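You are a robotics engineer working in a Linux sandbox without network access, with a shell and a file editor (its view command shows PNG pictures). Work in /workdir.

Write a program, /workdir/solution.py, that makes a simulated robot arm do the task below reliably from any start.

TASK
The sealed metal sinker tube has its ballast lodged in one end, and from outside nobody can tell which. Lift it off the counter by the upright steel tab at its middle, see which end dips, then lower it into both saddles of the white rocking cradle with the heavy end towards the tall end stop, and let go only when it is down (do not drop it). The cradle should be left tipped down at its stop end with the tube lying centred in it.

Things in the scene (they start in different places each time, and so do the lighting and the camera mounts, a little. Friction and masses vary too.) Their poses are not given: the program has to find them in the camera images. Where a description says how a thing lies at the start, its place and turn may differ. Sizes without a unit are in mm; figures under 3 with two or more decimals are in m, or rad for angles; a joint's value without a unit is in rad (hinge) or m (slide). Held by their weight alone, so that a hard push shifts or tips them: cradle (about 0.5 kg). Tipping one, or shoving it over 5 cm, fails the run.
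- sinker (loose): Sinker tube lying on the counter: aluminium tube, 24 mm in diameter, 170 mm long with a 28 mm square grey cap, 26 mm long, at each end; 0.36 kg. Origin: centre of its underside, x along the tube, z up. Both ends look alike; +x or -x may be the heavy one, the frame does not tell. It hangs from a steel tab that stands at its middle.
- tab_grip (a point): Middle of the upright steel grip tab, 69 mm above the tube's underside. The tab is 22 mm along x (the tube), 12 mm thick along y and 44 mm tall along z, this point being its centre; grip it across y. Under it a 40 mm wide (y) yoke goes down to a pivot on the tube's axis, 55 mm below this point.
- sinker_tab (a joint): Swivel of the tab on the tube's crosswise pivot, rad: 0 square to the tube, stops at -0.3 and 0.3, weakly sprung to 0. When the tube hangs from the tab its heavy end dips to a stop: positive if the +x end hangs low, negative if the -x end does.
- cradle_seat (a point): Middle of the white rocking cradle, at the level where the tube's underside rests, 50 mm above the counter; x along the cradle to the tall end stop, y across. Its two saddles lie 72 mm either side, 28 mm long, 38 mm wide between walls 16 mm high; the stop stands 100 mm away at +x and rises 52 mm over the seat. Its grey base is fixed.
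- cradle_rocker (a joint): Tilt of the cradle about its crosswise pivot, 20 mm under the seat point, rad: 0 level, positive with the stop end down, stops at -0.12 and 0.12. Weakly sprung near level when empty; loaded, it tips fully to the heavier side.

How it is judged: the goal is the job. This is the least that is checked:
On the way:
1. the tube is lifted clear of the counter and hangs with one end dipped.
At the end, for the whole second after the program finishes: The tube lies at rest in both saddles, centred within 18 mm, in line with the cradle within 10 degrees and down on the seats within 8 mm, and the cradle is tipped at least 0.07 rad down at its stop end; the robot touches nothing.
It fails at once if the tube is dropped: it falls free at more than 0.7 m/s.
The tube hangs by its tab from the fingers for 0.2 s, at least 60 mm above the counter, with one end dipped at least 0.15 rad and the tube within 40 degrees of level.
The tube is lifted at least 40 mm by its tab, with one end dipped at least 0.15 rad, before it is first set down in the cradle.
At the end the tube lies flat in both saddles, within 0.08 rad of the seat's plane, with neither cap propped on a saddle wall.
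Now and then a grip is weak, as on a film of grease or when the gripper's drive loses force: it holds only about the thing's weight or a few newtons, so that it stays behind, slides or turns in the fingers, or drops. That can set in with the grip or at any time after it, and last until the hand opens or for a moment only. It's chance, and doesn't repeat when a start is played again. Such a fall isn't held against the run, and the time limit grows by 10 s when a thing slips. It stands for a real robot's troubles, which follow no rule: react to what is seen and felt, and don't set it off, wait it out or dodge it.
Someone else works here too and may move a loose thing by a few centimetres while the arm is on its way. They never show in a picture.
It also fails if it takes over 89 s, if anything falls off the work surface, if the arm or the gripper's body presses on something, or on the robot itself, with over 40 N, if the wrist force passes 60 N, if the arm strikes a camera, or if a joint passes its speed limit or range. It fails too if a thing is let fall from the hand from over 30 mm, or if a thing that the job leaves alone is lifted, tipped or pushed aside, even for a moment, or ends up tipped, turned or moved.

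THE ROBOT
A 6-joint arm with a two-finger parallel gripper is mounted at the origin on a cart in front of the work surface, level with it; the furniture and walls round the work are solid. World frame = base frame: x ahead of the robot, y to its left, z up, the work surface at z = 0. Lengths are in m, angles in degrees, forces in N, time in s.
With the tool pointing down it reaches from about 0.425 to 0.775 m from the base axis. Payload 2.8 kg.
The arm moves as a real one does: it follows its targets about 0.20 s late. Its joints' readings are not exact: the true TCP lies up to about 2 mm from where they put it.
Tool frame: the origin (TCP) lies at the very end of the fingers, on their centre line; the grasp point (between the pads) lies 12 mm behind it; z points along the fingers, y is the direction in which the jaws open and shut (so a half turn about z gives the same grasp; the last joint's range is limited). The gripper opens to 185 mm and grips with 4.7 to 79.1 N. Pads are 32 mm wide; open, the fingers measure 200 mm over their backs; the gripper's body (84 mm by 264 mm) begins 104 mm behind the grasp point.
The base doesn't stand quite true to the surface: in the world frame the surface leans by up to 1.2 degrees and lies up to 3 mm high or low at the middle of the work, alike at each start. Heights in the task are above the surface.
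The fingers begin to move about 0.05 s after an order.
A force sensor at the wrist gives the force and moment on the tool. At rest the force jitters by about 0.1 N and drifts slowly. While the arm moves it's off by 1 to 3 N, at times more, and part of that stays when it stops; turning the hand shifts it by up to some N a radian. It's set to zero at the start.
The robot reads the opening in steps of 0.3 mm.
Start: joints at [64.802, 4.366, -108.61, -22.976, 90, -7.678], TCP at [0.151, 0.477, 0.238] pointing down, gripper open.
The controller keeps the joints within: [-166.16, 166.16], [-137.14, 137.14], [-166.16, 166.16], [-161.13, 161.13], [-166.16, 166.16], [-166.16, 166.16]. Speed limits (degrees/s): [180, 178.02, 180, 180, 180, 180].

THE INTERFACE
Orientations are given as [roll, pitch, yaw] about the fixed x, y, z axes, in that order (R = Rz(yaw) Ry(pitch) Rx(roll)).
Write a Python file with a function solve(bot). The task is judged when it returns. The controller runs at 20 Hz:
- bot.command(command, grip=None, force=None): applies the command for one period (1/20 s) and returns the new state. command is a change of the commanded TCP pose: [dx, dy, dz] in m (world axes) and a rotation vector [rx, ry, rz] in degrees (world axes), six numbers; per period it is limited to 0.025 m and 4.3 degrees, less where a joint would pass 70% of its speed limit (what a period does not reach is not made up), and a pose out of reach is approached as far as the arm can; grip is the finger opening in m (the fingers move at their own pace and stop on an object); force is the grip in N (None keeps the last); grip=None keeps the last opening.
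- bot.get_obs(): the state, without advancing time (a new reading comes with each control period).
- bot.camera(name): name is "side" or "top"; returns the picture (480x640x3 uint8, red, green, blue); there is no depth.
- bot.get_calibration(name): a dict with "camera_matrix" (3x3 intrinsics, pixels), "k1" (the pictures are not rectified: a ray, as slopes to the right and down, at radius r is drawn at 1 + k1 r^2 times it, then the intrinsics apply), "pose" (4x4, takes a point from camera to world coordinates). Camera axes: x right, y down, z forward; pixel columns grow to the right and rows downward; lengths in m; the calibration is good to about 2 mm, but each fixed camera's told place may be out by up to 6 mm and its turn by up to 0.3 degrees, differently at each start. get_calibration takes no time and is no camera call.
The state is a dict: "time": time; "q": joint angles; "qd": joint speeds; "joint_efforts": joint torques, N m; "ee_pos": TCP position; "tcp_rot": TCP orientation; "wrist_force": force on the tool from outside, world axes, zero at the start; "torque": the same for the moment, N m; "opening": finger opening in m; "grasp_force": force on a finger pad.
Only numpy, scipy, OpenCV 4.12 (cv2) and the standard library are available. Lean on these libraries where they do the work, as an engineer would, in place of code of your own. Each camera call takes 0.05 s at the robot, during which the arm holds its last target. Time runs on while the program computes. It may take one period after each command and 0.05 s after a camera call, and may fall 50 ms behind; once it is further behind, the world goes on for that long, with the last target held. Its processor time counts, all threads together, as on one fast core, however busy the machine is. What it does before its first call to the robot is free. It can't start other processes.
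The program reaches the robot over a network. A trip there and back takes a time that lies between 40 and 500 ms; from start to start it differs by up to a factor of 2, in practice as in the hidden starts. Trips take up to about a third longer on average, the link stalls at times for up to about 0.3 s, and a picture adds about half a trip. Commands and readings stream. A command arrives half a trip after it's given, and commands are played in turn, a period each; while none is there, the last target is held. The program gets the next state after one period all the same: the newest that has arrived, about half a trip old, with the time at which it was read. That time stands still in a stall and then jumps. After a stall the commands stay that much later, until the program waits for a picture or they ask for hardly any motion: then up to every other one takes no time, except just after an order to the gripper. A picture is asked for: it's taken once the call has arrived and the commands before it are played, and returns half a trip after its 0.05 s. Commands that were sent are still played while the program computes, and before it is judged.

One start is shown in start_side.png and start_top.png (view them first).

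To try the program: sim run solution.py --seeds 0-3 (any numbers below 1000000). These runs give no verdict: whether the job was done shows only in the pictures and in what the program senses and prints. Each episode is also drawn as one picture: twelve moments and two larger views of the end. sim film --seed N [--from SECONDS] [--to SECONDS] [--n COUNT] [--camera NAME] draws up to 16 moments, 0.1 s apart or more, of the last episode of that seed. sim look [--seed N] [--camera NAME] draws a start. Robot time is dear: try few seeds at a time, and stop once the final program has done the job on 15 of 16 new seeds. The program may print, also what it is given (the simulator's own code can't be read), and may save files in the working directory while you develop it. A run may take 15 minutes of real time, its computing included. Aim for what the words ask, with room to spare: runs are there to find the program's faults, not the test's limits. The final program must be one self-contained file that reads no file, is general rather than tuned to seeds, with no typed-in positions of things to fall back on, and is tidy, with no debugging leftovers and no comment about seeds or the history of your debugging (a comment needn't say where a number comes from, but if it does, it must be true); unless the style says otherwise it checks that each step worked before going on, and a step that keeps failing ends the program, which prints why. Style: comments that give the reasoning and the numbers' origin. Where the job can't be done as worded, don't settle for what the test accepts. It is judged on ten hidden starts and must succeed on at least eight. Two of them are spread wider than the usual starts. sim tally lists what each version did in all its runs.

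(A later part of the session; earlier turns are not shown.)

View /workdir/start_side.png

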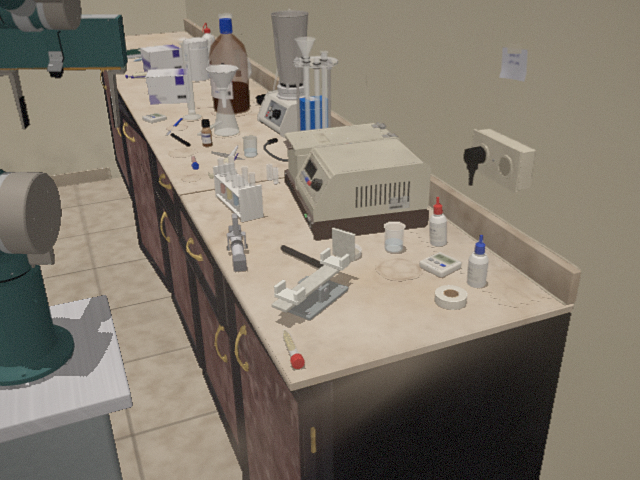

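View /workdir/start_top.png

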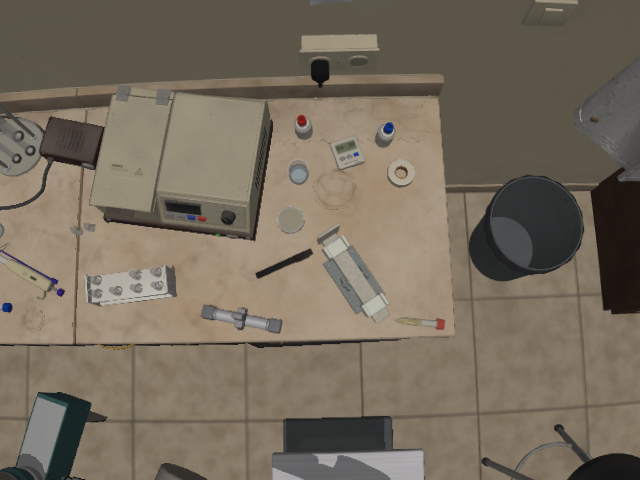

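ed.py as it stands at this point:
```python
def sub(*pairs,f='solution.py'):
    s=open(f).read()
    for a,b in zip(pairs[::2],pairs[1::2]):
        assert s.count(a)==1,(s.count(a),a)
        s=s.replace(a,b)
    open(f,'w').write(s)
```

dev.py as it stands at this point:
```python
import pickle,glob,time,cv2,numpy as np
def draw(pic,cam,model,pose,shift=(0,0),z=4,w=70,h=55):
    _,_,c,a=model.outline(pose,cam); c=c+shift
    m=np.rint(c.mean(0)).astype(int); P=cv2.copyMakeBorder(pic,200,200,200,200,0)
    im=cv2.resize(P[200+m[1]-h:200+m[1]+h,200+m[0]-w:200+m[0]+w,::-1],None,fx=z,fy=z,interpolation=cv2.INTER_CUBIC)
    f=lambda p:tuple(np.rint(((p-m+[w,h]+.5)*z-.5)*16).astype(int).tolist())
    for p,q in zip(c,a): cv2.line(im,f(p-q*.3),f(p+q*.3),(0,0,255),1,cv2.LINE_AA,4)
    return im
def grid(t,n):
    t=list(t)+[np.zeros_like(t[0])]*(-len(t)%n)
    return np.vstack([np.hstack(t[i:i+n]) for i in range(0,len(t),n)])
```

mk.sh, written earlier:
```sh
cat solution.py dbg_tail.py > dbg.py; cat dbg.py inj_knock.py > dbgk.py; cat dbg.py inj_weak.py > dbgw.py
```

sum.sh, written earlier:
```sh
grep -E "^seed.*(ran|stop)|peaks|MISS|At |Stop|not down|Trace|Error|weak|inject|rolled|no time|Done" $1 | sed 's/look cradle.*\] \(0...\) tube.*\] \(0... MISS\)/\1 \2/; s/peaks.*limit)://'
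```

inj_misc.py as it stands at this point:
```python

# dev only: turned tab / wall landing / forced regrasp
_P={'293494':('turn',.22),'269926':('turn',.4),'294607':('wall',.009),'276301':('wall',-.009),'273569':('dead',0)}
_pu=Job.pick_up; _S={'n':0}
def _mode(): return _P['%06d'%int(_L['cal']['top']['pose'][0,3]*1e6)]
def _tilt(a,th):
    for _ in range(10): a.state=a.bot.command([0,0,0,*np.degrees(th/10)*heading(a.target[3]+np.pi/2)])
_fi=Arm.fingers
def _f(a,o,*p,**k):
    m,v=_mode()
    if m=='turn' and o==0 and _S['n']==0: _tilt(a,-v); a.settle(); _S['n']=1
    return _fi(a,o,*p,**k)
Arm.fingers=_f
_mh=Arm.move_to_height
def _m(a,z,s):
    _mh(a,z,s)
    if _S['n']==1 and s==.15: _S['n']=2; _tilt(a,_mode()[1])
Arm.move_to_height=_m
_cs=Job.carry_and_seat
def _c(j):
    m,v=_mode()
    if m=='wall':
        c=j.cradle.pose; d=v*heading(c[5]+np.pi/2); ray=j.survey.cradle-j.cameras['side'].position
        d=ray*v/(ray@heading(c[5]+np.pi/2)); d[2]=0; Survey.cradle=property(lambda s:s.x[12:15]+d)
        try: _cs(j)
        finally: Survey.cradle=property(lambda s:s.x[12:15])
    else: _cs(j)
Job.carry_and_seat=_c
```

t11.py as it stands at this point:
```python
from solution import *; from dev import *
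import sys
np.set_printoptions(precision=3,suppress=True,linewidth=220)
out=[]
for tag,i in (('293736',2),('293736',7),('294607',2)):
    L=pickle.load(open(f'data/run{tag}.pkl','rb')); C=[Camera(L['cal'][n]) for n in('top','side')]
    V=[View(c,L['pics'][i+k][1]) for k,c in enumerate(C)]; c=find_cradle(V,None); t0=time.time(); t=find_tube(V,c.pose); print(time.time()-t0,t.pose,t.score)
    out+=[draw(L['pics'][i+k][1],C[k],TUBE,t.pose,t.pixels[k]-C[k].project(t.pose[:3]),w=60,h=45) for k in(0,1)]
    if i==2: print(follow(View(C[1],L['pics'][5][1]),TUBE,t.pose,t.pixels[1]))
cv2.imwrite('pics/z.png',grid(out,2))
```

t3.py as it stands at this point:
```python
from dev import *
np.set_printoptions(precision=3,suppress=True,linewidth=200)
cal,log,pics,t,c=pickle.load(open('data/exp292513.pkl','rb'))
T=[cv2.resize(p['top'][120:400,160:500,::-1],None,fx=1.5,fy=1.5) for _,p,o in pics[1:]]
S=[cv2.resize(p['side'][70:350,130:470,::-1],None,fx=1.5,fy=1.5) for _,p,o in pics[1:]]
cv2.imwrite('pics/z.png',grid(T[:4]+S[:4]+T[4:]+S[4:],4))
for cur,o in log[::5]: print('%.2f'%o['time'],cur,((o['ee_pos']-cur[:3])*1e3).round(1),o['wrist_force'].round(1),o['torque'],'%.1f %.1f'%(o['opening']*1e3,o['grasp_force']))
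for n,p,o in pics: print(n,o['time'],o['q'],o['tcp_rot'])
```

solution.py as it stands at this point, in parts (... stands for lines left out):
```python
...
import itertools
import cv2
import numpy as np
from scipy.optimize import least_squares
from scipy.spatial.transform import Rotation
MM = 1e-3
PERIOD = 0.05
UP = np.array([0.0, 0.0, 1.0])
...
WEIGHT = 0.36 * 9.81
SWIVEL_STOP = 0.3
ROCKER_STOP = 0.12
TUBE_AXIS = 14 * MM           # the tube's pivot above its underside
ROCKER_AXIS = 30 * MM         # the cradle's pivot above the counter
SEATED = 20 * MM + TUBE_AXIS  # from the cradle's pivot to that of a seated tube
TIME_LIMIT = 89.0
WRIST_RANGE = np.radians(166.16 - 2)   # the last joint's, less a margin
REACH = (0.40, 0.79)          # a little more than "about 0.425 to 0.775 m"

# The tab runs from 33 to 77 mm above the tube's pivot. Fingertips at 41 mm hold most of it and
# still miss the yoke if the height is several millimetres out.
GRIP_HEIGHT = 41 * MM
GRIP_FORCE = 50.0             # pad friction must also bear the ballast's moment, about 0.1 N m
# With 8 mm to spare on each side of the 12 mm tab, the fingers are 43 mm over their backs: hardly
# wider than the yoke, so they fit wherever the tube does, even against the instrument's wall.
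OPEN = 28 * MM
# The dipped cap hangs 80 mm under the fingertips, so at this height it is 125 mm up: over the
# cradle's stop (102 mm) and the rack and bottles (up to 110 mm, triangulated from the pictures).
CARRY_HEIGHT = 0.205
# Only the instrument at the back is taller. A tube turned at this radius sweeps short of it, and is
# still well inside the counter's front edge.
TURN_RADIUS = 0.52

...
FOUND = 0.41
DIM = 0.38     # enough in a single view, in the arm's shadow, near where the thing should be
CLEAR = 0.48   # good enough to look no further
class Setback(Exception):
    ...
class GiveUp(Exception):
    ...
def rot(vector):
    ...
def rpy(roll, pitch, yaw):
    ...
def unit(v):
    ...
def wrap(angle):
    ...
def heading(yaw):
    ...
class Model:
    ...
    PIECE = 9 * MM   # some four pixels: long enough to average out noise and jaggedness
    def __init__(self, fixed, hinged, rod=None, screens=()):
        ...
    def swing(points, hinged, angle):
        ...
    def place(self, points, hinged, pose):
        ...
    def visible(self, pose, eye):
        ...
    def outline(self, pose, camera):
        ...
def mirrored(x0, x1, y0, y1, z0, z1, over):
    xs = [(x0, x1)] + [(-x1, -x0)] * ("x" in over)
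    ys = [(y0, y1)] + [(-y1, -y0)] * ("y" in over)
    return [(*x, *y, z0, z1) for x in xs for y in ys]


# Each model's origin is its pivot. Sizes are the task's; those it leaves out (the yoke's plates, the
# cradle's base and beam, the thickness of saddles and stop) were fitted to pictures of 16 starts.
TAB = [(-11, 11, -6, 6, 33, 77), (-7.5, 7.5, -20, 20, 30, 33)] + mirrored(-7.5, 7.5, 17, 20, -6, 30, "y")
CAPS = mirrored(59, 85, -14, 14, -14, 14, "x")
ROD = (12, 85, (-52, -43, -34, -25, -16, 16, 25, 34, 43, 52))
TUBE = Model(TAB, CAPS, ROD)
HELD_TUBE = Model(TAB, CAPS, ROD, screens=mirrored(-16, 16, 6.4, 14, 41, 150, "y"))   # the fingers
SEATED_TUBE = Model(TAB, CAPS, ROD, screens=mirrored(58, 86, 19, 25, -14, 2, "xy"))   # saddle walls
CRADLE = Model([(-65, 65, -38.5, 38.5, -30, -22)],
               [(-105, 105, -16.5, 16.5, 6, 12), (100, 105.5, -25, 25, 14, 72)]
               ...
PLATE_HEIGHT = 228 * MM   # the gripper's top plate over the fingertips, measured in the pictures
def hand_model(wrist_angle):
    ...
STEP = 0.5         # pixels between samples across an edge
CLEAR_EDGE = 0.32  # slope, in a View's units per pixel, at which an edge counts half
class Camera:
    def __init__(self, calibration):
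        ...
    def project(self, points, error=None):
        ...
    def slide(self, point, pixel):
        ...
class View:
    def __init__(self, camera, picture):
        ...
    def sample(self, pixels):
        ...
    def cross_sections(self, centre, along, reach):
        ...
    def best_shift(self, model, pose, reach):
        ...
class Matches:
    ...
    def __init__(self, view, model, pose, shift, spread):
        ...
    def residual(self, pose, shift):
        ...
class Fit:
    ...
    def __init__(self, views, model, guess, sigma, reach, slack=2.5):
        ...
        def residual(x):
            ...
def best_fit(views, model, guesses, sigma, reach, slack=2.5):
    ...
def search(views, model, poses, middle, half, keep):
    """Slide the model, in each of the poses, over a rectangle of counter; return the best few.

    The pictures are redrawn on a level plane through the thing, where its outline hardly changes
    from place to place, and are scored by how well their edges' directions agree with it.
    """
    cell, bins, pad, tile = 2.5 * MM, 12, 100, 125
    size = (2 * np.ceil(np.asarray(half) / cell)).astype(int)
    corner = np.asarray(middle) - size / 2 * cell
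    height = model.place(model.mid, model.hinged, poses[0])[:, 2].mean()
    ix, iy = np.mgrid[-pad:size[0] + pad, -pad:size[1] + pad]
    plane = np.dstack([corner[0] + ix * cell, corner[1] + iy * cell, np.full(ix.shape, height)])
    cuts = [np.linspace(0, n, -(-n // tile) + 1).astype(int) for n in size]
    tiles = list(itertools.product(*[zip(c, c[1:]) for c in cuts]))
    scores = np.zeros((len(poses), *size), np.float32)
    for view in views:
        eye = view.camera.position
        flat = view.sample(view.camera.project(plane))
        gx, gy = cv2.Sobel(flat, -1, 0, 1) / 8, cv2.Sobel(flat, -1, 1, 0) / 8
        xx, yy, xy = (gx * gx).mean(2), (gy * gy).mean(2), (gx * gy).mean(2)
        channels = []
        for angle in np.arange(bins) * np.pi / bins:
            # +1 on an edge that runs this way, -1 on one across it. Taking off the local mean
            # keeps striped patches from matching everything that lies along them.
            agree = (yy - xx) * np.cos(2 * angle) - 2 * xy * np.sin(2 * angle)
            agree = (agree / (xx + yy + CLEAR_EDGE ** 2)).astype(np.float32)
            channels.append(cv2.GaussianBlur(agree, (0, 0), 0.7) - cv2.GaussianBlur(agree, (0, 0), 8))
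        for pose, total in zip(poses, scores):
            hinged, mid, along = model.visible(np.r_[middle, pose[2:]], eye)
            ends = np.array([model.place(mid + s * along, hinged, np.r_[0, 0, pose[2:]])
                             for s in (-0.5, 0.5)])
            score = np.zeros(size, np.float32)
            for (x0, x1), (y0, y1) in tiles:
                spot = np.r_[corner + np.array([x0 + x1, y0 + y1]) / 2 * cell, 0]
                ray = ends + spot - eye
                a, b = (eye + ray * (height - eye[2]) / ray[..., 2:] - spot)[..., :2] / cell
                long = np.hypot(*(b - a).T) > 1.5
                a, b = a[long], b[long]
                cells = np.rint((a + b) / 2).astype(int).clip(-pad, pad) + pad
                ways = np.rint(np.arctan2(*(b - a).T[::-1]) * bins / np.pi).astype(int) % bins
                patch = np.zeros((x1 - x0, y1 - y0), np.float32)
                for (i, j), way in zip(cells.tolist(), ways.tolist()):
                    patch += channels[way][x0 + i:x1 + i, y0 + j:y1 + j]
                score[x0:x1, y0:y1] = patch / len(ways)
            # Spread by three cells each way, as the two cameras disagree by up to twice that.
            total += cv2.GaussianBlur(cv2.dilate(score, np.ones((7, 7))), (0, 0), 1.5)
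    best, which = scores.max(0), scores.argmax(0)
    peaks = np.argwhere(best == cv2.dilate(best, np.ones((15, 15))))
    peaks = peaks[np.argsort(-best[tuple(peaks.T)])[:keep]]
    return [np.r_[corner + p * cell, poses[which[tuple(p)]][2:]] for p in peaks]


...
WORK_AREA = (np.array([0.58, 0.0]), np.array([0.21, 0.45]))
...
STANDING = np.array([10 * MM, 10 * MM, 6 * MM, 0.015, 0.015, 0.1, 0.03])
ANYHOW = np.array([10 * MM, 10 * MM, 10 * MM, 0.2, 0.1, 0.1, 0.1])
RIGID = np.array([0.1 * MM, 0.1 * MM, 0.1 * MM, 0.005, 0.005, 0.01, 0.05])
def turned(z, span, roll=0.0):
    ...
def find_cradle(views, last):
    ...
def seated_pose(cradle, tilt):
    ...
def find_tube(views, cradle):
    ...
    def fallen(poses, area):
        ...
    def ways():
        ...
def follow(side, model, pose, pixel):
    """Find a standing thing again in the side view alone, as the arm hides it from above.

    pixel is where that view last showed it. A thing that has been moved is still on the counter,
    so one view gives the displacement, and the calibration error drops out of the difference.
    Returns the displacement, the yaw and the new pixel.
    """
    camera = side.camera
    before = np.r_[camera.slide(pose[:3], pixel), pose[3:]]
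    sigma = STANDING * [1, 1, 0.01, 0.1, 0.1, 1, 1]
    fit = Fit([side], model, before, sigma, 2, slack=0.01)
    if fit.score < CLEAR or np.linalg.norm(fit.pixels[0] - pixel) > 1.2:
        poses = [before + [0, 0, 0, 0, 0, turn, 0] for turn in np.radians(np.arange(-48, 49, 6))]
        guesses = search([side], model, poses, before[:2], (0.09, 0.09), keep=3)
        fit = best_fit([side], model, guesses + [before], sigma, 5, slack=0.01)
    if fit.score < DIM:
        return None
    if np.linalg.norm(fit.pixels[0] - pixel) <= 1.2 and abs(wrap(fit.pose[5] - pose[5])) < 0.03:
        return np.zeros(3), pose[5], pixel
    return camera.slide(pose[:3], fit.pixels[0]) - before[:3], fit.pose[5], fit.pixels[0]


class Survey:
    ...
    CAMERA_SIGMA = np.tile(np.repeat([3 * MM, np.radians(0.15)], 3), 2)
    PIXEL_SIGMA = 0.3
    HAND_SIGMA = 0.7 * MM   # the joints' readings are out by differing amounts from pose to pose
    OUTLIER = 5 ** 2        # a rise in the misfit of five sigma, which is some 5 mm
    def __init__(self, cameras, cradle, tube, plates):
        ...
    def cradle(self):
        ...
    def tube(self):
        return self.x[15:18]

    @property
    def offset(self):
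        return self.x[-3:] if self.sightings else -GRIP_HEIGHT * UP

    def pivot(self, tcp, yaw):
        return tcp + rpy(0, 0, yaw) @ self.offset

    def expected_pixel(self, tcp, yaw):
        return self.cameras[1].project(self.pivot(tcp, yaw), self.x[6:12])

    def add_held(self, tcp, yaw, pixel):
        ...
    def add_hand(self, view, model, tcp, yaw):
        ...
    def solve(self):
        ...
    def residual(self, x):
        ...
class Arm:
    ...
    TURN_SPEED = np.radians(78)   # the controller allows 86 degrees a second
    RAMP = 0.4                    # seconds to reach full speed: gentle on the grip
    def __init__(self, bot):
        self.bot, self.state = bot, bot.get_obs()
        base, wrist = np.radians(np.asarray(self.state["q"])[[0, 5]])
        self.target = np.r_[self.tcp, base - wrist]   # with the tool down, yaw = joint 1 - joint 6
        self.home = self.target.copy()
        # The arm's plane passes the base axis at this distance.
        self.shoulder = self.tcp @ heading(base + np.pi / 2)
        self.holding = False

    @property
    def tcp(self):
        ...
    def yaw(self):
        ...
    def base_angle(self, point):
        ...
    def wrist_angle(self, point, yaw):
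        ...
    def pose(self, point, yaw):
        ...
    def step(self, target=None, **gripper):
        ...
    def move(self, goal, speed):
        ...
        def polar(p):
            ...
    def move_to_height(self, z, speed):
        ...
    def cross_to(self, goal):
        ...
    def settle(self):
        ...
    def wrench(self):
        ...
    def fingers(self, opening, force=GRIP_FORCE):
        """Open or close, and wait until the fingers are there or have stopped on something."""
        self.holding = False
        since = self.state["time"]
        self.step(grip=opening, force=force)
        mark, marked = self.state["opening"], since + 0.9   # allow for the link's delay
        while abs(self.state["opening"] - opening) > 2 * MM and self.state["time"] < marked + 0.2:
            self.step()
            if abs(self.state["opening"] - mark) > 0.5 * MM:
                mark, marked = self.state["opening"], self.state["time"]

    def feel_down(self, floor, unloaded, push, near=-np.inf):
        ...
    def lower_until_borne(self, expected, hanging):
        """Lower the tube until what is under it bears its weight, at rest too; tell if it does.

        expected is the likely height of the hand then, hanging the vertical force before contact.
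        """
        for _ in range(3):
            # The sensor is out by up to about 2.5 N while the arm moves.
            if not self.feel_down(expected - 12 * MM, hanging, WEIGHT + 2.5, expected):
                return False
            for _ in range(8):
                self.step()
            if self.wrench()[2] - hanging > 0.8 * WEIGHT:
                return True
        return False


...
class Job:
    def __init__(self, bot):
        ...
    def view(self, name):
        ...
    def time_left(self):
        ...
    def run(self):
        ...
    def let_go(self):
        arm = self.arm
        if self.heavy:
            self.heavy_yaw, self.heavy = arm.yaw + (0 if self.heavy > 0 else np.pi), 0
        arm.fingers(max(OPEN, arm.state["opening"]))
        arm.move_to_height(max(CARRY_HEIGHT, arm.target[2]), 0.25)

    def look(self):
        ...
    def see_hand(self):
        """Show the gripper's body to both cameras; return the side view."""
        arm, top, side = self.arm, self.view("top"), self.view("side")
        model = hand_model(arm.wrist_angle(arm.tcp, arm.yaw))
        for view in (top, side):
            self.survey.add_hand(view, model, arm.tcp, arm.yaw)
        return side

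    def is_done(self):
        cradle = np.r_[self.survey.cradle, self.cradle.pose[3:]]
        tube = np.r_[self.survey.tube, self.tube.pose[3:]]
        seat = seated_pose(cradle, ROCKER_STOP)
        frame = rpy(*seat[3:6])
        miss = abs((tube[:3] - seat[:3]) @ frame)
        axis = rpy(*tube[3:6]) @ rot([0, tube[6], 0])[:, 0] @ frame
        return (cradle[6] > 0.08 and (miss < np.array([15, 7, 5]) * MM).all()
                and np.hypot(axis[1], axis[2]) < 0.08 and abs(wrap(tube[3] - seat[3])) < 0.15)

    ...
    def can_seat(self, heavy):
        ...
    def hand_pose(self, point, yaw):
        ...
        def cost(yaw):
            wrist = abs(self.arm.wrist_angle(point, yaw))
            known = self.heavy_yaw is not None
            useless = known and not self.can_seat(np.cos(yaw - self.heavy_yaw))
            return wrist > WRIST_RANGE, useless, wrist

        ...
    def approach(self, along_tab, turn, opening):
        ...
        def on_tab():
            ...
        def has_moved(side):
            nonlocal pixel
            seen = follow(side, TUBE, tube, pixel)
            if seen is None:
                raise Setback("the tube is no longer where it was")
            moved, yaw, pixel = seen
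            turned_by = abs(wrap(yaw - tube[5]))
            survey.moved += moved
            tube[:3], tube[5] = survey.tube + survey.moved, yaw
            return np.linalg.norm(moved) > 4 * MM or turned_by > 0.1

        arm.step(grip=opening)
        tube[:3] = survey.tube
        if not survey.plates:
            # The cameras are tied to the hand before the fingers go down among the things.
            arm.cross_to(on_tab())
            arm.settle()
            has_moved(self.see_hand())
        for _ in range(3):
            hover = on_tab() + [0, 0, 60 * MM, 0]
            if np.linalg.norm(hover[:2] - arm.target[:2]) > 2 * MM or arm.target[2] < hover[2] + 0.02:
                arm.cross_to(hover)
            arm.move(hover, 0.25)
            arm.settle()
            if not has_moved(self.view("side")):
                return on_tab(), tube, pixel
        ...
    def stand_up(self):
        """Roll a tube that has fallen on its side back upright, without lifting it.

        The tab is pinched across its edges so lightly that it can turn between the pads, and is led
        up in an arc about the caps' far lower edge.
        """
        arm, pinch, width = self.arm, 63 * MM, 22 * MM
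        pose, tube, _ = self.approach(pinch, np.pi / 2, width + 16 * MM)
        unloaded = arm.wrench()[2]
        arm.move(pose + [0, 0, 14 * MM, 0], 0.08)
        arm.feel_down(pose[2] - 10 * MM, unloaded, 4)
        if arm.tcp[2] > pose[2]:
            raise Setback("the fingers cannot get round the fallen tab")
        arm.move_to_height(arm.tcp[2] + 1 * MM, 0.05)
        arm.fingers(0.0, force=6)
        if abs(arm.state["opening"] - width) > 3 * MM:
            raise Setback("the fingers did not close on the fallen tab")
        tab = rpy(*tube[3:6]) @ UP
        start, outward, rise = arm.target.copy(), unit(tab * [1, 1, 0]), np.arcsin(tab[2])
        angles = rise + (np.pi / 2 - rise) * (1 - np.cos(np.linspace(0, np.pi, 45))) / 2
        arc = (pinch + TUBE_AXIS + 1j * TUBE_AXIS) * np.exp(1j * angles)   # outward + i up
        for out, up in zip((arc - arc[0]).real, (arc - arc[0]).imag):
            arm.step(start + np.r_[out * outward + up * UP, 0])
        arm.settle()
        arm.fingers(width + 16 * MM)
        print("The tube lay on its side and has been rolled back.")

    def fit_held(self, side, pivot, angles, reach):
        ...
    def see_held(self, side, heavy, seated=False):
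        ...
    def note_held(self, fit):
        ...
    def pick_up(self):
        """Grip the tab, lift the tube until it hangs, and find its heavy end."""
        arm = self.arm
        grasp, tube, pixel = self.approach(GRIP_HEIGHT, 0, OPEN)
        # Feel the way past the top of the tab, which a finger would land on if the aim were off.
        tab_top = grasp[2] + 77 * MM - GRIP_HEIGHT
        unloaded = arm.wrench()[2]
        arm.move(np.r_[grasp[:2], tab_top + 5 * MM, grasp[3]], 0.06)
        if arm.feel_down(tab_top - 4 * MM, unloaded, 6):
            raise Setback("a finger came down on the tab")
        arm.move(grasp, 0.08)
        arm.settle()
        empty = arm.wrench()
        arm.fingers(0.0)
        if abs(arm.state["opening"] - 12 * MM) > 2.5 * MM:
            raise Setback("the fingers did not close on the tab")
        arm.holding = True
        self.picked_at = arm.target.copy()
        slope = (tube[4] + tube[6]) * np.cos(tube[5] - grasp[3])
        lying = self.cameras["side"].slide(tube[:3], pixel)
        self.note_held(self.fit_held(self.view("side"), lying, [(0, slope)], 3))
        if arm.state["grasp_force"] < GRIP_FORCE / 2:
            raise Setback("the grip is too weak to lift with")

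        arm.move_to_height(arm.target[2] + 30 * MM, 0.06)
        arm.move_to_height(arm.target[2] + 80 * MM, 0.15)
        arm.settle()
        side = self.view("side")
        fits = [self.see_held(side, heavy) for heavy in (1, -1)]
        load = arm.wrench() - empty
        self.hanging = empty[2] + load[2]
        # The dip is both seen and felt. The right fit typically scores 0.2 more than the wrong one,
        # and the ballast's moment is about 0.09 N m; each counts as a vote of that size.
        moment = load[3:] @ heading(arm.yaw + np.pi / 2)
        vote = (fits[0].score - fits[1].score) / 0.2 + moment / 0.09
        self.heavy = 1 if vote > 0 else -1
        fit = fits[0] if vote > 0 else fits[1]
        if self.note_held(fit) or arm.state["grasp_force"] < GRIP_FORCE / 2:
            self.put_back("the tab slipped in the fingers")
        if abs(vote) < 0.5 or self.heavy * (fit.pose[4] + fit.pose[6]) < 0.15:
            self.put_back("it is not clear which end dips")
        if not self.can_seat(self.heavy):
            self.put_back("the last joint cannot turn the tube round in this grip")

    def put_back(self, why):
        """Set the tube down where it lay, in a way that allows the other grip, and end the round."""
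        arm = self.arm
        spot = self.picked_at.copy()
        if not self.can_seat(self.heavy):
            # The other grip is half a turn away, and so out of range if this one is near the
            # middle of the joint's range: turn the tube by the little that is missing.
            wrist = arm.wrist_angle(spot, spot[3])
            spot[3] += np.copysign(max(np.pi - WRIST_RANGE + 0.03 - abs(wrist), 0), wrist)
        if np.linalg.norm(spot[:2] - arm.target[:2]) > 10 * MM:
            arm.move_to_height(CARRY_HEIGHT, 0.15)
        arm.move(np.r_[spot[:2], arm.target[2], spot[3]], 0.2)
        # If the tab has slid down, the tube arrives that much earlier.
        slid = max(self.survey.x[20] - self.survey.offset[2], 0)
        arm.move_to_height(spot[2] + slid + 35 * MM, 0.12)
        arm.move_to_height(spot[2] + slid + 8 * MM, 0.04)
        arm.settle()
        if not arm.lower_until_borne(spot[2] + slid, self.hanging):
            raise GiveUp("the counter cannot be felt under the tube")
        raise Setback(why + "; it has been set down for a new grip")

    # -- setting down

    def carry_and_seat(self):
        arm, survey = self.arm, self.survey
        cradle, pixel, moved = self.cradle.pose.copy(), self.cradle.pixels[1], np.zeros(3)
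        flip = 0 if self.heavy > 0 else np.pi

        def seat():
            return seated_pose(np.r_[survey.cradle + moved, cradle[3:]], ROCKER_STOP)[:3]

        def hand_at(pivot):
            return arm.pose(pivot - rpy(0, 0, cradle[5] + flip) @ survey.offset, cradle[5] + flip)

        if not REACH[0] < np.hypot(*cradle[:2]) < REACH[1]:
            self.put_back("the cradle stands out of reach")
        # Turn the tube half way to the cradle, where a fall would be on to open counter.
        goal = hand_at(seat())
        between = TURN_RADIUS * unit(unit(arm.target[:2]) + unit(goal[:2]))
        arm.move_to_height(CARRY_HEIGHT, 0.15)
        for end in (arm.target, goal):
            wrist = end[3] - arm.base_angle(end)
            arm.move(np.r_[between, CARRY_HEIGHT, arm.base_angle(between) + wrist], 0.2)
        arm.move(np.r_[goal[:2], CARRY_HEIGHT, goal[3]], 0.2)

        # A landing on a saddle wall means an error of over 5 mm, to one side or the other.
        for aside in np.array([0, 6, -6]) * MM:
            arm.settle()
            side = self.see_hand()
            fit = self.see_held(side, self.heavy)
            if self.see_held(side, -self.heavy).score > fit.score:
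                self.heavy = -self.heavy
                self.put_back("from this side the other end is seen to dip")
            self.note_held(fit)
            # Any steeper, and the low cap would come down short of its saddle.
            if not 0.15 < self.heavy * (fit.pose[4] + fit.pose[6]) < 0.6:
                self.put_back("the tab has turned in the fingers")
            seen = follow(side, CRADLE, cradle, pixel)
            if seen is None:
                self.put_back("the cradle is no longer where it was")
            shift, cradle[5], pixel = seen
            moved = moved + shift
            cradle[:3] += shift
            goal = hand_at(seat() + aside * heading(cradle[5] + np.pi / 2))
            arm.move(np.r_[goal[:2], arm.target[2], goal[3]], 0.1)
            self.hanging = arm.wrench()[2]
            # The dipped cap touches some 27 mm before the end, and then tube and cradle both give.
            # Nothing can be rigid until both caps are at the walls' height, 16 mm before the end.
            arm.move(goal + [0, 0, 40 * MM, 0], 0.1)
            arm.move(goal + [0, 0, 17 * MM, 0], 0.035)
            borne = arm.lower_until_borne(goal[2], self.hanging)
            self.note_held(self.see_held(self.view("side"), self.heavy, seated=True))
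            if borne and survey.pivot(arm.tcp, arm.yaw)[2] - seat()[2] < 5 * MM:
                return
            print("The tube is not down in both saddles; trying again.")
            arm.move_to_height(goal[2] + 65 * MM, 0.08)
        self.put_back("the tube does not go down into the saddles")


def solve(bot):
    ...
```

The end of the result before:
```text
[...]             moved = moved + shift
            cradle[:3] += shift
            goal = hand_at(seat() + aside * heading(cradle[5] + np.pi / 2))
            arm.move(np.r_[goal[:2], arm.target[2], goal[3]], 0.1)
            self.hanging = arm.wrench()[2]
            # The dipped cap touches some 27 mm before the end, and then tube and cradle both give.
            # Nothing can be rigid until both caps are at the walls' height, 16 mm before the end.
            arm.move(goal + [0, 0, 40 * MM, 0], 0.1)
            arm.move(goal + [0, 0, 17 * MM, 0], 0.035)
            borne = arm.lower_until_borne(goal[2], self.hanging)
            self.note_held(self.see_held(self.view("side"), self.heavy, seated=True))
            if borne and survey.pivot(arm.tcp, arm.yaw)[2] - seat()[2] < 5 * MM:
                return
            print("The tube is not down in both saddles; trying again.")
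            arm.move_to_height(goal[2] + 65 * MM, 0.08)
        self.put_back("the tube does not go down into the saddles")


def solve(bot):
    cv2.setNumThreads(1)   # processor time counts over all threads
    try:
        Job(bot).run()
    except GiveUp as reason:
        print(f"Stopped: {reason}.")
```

```bash
cd /workdir; python3 - <<'E'
from ed import sub
sub('''TAB = [(-11, 11, -6, 6, 33, 77), (-7.5, 7.5, -20, 20, 30, 33)] + mirrored(-7.5, 7.5, 17, 20, -6, 30, "y")''',
'''TAB = [(-11, 11, -6, 6, 33, 77), (-7.5, 7.5, -20, 20, 30, 33),
       *mirrored(-7.5, 7.5, 17, 20, -6, 30, "y")]   # with its yoke''',
'''            wrist = abs(self.arm.wrist_angle(point, yaw))
            known''','''            known''',
'''            return wrist > WRIST_RANGE, useless, wrist
''','''            # Otherwise the nearer, so that the choice cannot flip once the hand is there.
            turn = abs(self.arm.pose(point, yaw)[3] - self.arm.target[3])
            return abs(self.arm.wrist_angle(point, yaw)) > WRIST_RANGE, useless, turn
''',
'''            return np.linalg.norm(moved) > 4 * MM or turned_by > 0.1
''','''            return np.linalg.norm(moved) > 4 * MM or turned_by > 0.1
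''',
'''            if not has_moved(self.view("side")):
''','''            if not has_moved(self.view("side")) and abs(on_tab()[3] - hover[3]) < 0.2:
''',
'''        self.holding = False

    @property
    def tcp''','''        self.closed = False    # the fingers were last told to shut
        self.holding = False   # they have the tab, and losing it is a setback

    @property
    def tcp''',
'''        self.holding = False
        since = self.state["time"]
''','''        self.closed, self.holding = opening == 0, False
        since = self.state["time"]
''',
'''        arm.fingers(max(OPEN, arm.state["opening"]))
''','''        if arm.closed:
            arm.fingers(max(OPEN, arm.state["opening"] + 2 * CLEARANCE))
''',
'''        arm.fingers(width + 16 * MM)
''','','width + 16 * MM','width + 2 * CLEARANCE',
'''OPEN = 28 * MM
''','''CLEARANCE = 8 * MM
OPEN = 12 * MM + 2 * CLEARANCE
''',
'''about 0.1 N m
''','''about 0.1 N m
# For setting down. In trials even 4.7 N held the tube; at this force a tube that arrives early
# slides up between the pads instead of taking the arm's whole push.
LOWERING_FORCE = 15.0
''',
'''        slid = max(self.survey.x[20] - self.survey.offset[2], 0)
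''','''        slid = max(self.survey.slid, 0)
        arm.step(force=LOWERING_FORCE)
''',
'''    def pivot(self, tcp, yaw):''','''    @property
    def slid(self):
        """How much lower the tube hangs in the fingers than when it was gripped."""
        heights = self.x[18:].reshape(-1, 3)[:, 2]
        return heights[0] - heights[-1]

    def pivot(self, tcp, yaw):''',
'''            self.hanging = arm.wrench()[2]
''','''            self.hanging = arm.wrench()[2]
            arm.step(force=LOWERING_FORCE)
''',
'''            arm.move_to_height(goal[2] + 65 * MM, 0.08)
''','''            arm.step(force=GRIP_FORCE)
            arm.move_to_height(goal[2] + 65 * MM, 0.08)
''',
'''        fit = best_fit([side], model, guesses + [before], sigma, 5, slack=0.01)
''','''        elsewhere = best_fit([side], model, guesses, sigma, 5, slack=0.01)
        if elsewhere.score > fit.score + 0.04:   # a near tie is no reason to think it has gone
            fit = elsewhere
''',
'''    if np.linalg.norm(fit.pixels[0] - pixel) <= 1.2 and''','''    # Within the scatter of a fit in one view, the earlier estimate from both is the better one.
    if np.linalg.norm(fit.pixels[0] - pixel) <= 1.2 and''',
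'''            if np.linalg.norm(hover[:2] - arm.target[:2]) > 2 * MM or arm.target[2] < hover[2] + 0.02:
                arm.cross_to(hover)
''','''            if np.linalg.norm((hover - arm.target) * [1, 1, 0, 0.05]) > 2 * MM:   # yaw at 50 mm out
                arm.cross_to(hover)
''',
'''    def is_done(self):
''','''    def is_done(self):
        """The task's end state, a little stricter, with the two things triangulated together."""
''',
'''        for angle in np.arange(bins)''','''        for angle in np.arange(bins)''',
'''    def carry_and_seat(self):
''','''    def carry_and_seat(self):
        """Bring the tube over the cradle, heavy end to the stop, and lower it until it is down."""
''',
'''            # Any steeper, and the low cap would come down short of its saddle.
''','''            # Steeper than 0.6 rad, the low cap would come down short of its saddle.
''',
'''            # The sensor is out by up to about 2.5 N while the arm moves.
''','''            # The margin is for the sensor's error while the arm moves, 1 to 3 N.
''',
'''        arm.move_to_height(arm.target[2] + 30 * MM, 0.06)
''','''        # Slowly while the heavy end still drags, then on until it is about 85 mm up (60 are asked).
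        arm.move_to_height(arm.target[2] + 30 * MM, 0.06)
''',
'''The right fit typically scores 0.2 more than the wrong one,
        # and the ballast's moment is about 0.09 N m; each counts as a vote of that size.''','''In trials the right fit scored up to about 0.3 more than
        # the wrong one and the ballast's moment was about 0.09 N m; each is scaled to about one vote.''')
sub("'273569':('dead',0)","'267544':('dead',0)","Job.carry_and_seat=_c","Job.carry_and_seat=_c\n_can=Job.can_seat\nJob.can_seat=lambda j,h: h>0 if _mode()[0]=='dead' else _can(j,h)",f='inj_misc.py')
E
sh mk.sh; cat dbg.py inj_misc.py > dbgm.py; sim run dbgm.py --seeds 8,3 >r5.txt; sim run dbg.py --seeds 24-29 >> r5.txt; sh sum.sh r5.txt; grep -A22 "^seed 3: r" r5.txt | grep -e see_held -e borne; grep borne r5.txt
```

```text
seed 8: ran (73.23 s, 2.38 s of it while the program computed)
   {'wrist_N': 12.93, 'joint_speed': 0.43}; upsets: ['sinker was moved 16 mm at 7.0 s']
    At 29 s: the last joint cannot turn the tube round in this grip; it has been set down for a new grip.
     70.4 0.60 0.59 MISS [ 1.  -0.2  0.6]
    Done: the tube lies in the cradle, which is tipped down at its stop.
seed 3: ran (42.5 s, 2.49 s of it while the program computed)
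   {'wrist_N': 9.02, 'joint_speed': 0.32}; upsets: ['sinker was moved 25 mm at 3.2 s']
     39.3 0.54 0.50 MISS [-1.1 -2.8 -0.6]
    Done: the tube lies in the cradle, which is tipped down at its stop.
seed 24: ran (41.93 s, 1.96 s of it while the program computed)
   {'wrist_N': 13.28, 'joint_speed': 0.43}; upsets: ['sinker was moved 35 mm at 3.8 s']
     39.4 0.56 0.52 MISS [ 2.8 -2.5  0.5]
    Done: the tube lies in the cradle, which is tipped down at its stop.
seed 25: ran (62.58 s, 2.16 s of it while the program computed)
   {'wrist_N': 12.79, 'joint_speed': 0.42}
    At 22 s: the last joint cannot turn the tube round in this grip; it has been set down for a new grip.
     60.2 0.57 0.53 MISS [ 2.5  4.4 -1.4]
    Done: the tube lies in the cradle, which is tipped down at its stop.
seed 26: ran (38.06 s, 2.33 s of it while the program computed)
   {'wrist_N': 10.44, 'joint_speed': 0.43}
     35.6 0.56 0.52 MISS [ 2.4 -0.6 -0.4]
    Done: the tube lies in the cradle, which is tipped down at its stop.
seed 27: ran (45.25 s, 2.23 s of it while the program computed)
   {'wrist_N': 8.9, 'joint_speed': 0.42}; upsets: ['sinker was moved 32 mm at 4.4 s']
     42.1 0.61 0.53 MISS [ 1.4 -4.3  1.3]
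    Done: the tube lies in the cradle, which is tipped down at its stop.
seed 28: ran (43.28 s, 1.71 s of it while the program computed)
   {'wrist_N': 7.37, 'joint_speed': 0.43}
     40.6 0.54 0.52 MISS [ 1.8 -2.1 -0.2]
    Done: the tube lies in the cradle, which is tipped down at its stop.
seed 29: ran (37.38 s, 2.04 s of it while the program computed)
   {'wrist_N': 9.55, 'joint_speed': 0.26}
     34.9 0.65 0.63 MISS [ 2.7  0.5 -0.8]
    Done: the tube lies in the cradle, which is tipped down at its stop.
     20.1 see_held 0.61 turn 0.19 sw 0.33 stray [-1.6  1.1]
     20.1 see_held 0.27 turn -0.01 sw -0.29 stray [-1.4 -3.7]
     26.0 see_held 0.52 turn 0.24 sw 0.28 stray [-2.2 -0.7]
     26.0 see_held 0.24 turn 0.03 sw -0.32 stray [-3.2  2.8]
     33.9 lower_until_borne True dz -0.8 F 12.3
     33.9 see_held 0.39 turn -0.01 sw 0.11 stray [0.1 0.4]
     28.8 lower_until_borne True dz -0.6 F 15.5
     65.1 lower_until_borne True dz 0.3 F 11.5
     33.9 lower_until_borne True dz -0.8 F 12.3
     33.0 lower_until_borne True dz 1.2 F 15.8
     22.2 lower_until_borne True dz -0.2 F 15.5
     55.1 lower_until_borne True dz 0.8 F 15.9
     30.7 lower_until_borne True dz 0.5 F 13.4
     36.5 lower_until_borne True dz -0.2 F 12.5
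     34.1 lower_until_borne True dz 0.0 F 10.7
     29.6 lower_until_borne True dz 0.3 F 12.6
```

```bash
cd /workdir; grep -A50 "^seed 25: r" r5.txt | sed -n '1,/Done/p' | cut -c1-170;  grep -A50 "^seed 27: r" r5.txt | sed -n '1,/Done/p'| cut -c1-170; cat > t12.py <<'E'
from solution import *; from dev import *
import re,sys
np.set_printoptions(precision=3,suppress=True,linewidth=200)
txt=open(sys.argv[1]).read(); out=[]
for sd in sys.argv[2:]:
    tag=re.search(r'seed %s: r.*\n.*\n.*\n\s+tag (\d+)'%sd,txt)[1]
    L=pickle.load(open(f'data/run{tag}.pkl','rb')); C=[Camera(L['cal'][n]) for n in('top','side')]
    V0=[View(c,L['pics'][i][1]) for c,i in zip(C,(0,1))]; V=[View(c,L['pics'][i][1]) for c,i in zip(C,(-2,-1))]
    c0=find_cradle(V0,None); c=find_cradle(V,c0); t=find_tube(V,c.pose); print(np.ravel(c.pixels)-np.ravel(c0.pixels),t.pose,c.pose)
    for k in (0,1):
        for m,f in((CRADLE,c),(TUBE,t)): out.append(draw(L['pics'][k-2][1],C[k],m,f.pose,f.pixels[k]-C[k].project(f.pose[:3]),z=4,w=60))
cv2.imwrite('pics/z.png',grid(out,4))
E
python3 t12.py r5.txt 25 27 24
```

View /workdir/pics/z.png

```text
seed 25: ran (62.58 s, 2.16 s of it while the program computed)
  peaks (forces smoothed over 0.04 s; joint_speed as a share of its limit): {'wrist_N': 12.79, 'joint_speed': 0.42}
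  printed:
    tag 274052
      0.0 look cradle [ 0.503 -0.069  0.031 -0.005 -0.021  5.831 -0.011] 0.64 tube [0.49  0.174 0.014 0.004 0.005 1.038 0.004] 0.51
      4.5 add_hand None 1 off [ -0.  -0. -41.] cradle [505.1 -70.4  35.2] chi2 4.5
      4.5 add_hand None 2 off [ -0.  -0. -41.] cradle [506.5 -71.3  28.2] chi2 6.8
          follow (array([0., 0., 0.]), np.float64(0.0))
          follow (array([0., 0., 0.]), np.float64(0.0))
     13.2 add_held False 2 off [  0.1  -0.1 -40.6] cradle [506.3 -71.2  28.2] chi2 7.3
     16.2 see_held 0.42 turn -0.01 sw 0.27 stray [ 0.2 -0.4]
     16.2 see_held 0.53 turn -0.00 sw -0.30 stray [ 0.  -0.4]
     16.9 add_held False 2 off [  0.1   0.  -40.2] cradle [506.3 -71.2  28.3] chi2 7.4
     22.2 lower_until_borne True dz -0.2 F 15.5
    At 22 s: the last joint cannot turn the tube round in this grip; it has been set down for a new grip.
     26.3 look cradle [ 0.503 -0.069  0.031 -0.007 -0.03   5.831 -0.002] 0.63 tube [0.49  0.173 0.015 0.004 0.006 1.044 0.001] 0.50
          follow (array([0., 0., 0.]), np.float64(0.0))
     38.1 add_held False 2 off [ -0.2   0.1 -40.6] cradle [506.1 -71.1  28.1] chi2 8.0
     41.5 see_held 0.53 turn -0.00 sw 0.29 stray [-0.1 -0.2]
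     41.5 see_held 0.42 turn 0.01 sw -0.26 stray [ 0.  -0.2]
     42.3 add_held False 2 off [ -0.2  -0.  -40.2] cradle [506.1 -71.2  28.3] chi2 8.2
     47.9 add_hand None 3 off [  0.3  -0.  -40. ] cradle [505.8 -71.6  28.6] chi2 8.6
     47.9 add_hand None 4 off [  0.3  -0.1 -40.9] cradle [505.7 -71.7  27.7] chi2 10.5
     47.9 see_held 0.68 turn 0.01 sw 0.29 stray [-1.2 -0.7]
     47.9 see_held 0.26 turn 0.01 sw -0.28 stray [ 12.6 -20.1]
     47.9 add_held False 4 off [ -1.2   0.2 -40.2] cradle [506.1 -71.5  27.4] chi2 14.0
          follow (array([0., 0., 0.]), np.float64(0.0))
     55.1 lower_until_borne True dz 0.8 F 15.9
     55.1 see_held 0.60 turn 0.01 sw 0.10 stray [ 0.2 -0.1]
     55.1 add_held False 4 off [ -1.    0.1 -40.1] cradle [506.  -71.5  27.3] chi2 14.2
     60.2 look cradle [ 0.503 -0.069  0.033 -0.01  -0.025  5.833  0.13 ] 0.57 tube [ 0.51  -0.069  0.065  0.003  0.084  5.833  0.027] 0.53 MISS [ 2.5  4.4 -1.4]
    Done: the tube lies in the cradle, which is tipped down at its stop.
seed 27: ran (45.25 s, 2.23 s of it while the program computed)
  peaks (forces smoothed over 0.04 s; joint_speed as a share of its limit): {'wrist_N': 8.9, 'joint_speed': 0.42}; upsets: ['sinker was moved 32 mm at 4.4 s']
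  printed:
    tag 280368
      0.0 look cradle [ 0.61  -0.086  0.031  0.009 -0.007  6.042 -0.022] 0.68 tube [ 0.555  0.149  0.012 -0.     0.004  1.703  0.016] 0.53
      5.7 add_hand None 1 off [ -0.  -0. -41.] cradle [608.2 -88.1  32.9] chi2 3.5
      5.7 add_hand None 2 off [ -0.  -0. -41.] cradle [608.  -88.2  30.8] chi2 4.3
          follow (array([-26.8,  17.4,   0. ]), np.float64(-0.007))
          follow (array([0., 0., 0.]), np.float64(0.0))
     16.9 add_held False 2 off [  0.4   0.2 -41.7] cradle [608.6 -87.9  30.6] chi2 4.9
     20.8 see_held 0.57 turn 0.01 sw 0.30 stray [ 0.1 -0.3]
     20.8 see_held 0.32 turn 0.03 sw -0.28 stray [0.3 0.2]
     22.1 add_held False 2 off [  0.3   0.  -41.1] cradle [608.6 -88.   30.8] chi2 5.2
     27.6 add_hand None 3 off [  0.5   0.1 -41.2] cradle [608.2 -88.1  30.8] chi2 5.9
     27.6 add_hand None 4 off [  0.3   0.  -41.4] cradle [608.4 -88.2  30.4] chi2 6.2
     27.6 see_held 0.49 turn 0.01 sw 0.31 stray [0.1 0.4]
     27.6 see_held 0.24 turn 0.00 sw -0.30 stray [0.3 1.2]
     27.6 add_held False 4 off [  0.5  -0.1 -42. ] cradle [608.5 -88.2  30.3] chi2 6.6
          follow (array([0., 0., 0.]), np.float64(0.0))
     36.5 lower_until_borne True dz -0.2 F 12.5
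     36.5 see_held 0.50 turn 0.00 sw 0.10 stray [0.3 0.3]
     36.5 add_held False 4 off [  0.8  -0.1 -42.3] cradle [608.4 -88.1  30.5] chi2 7.3
     42.1 look cradle [ 0.609 -0.086  0.032  0.009 -0.007  6.039  0.115] 0.61 tube [ 0.616 -0.089  0.062 -0.001  0.098  6.035  0.007] 0.53 MISS [ 1.4 -4.3  1.3]
    Done: the tube lies in the cradle, which is tipped down at its stop.
[-0.183  0.125  0.125 -0.083] [ 0.508 -0.071  0.065 -0.015  0.086  5.853  0.035] [ 0.503 -0.069  0.033 -0.009 -0.02   5.833  0.125]
[-0.091 -0.012 -0.229  0.025] [ 0.616 -0.089  0.062 -0.001  0.098  6.035  0.007] [ 0.609 -0.086  0.032  0.009 -0.007  6.039  0.115]
[ 0.042  0.017 -0.157 -0.024] [ 0.555 -0.13   0.055 -0.006  0.089  0.293  0.017] [ 0.546 -0.132  0.026 -0.001 -0.012  0.293  0.112]
```

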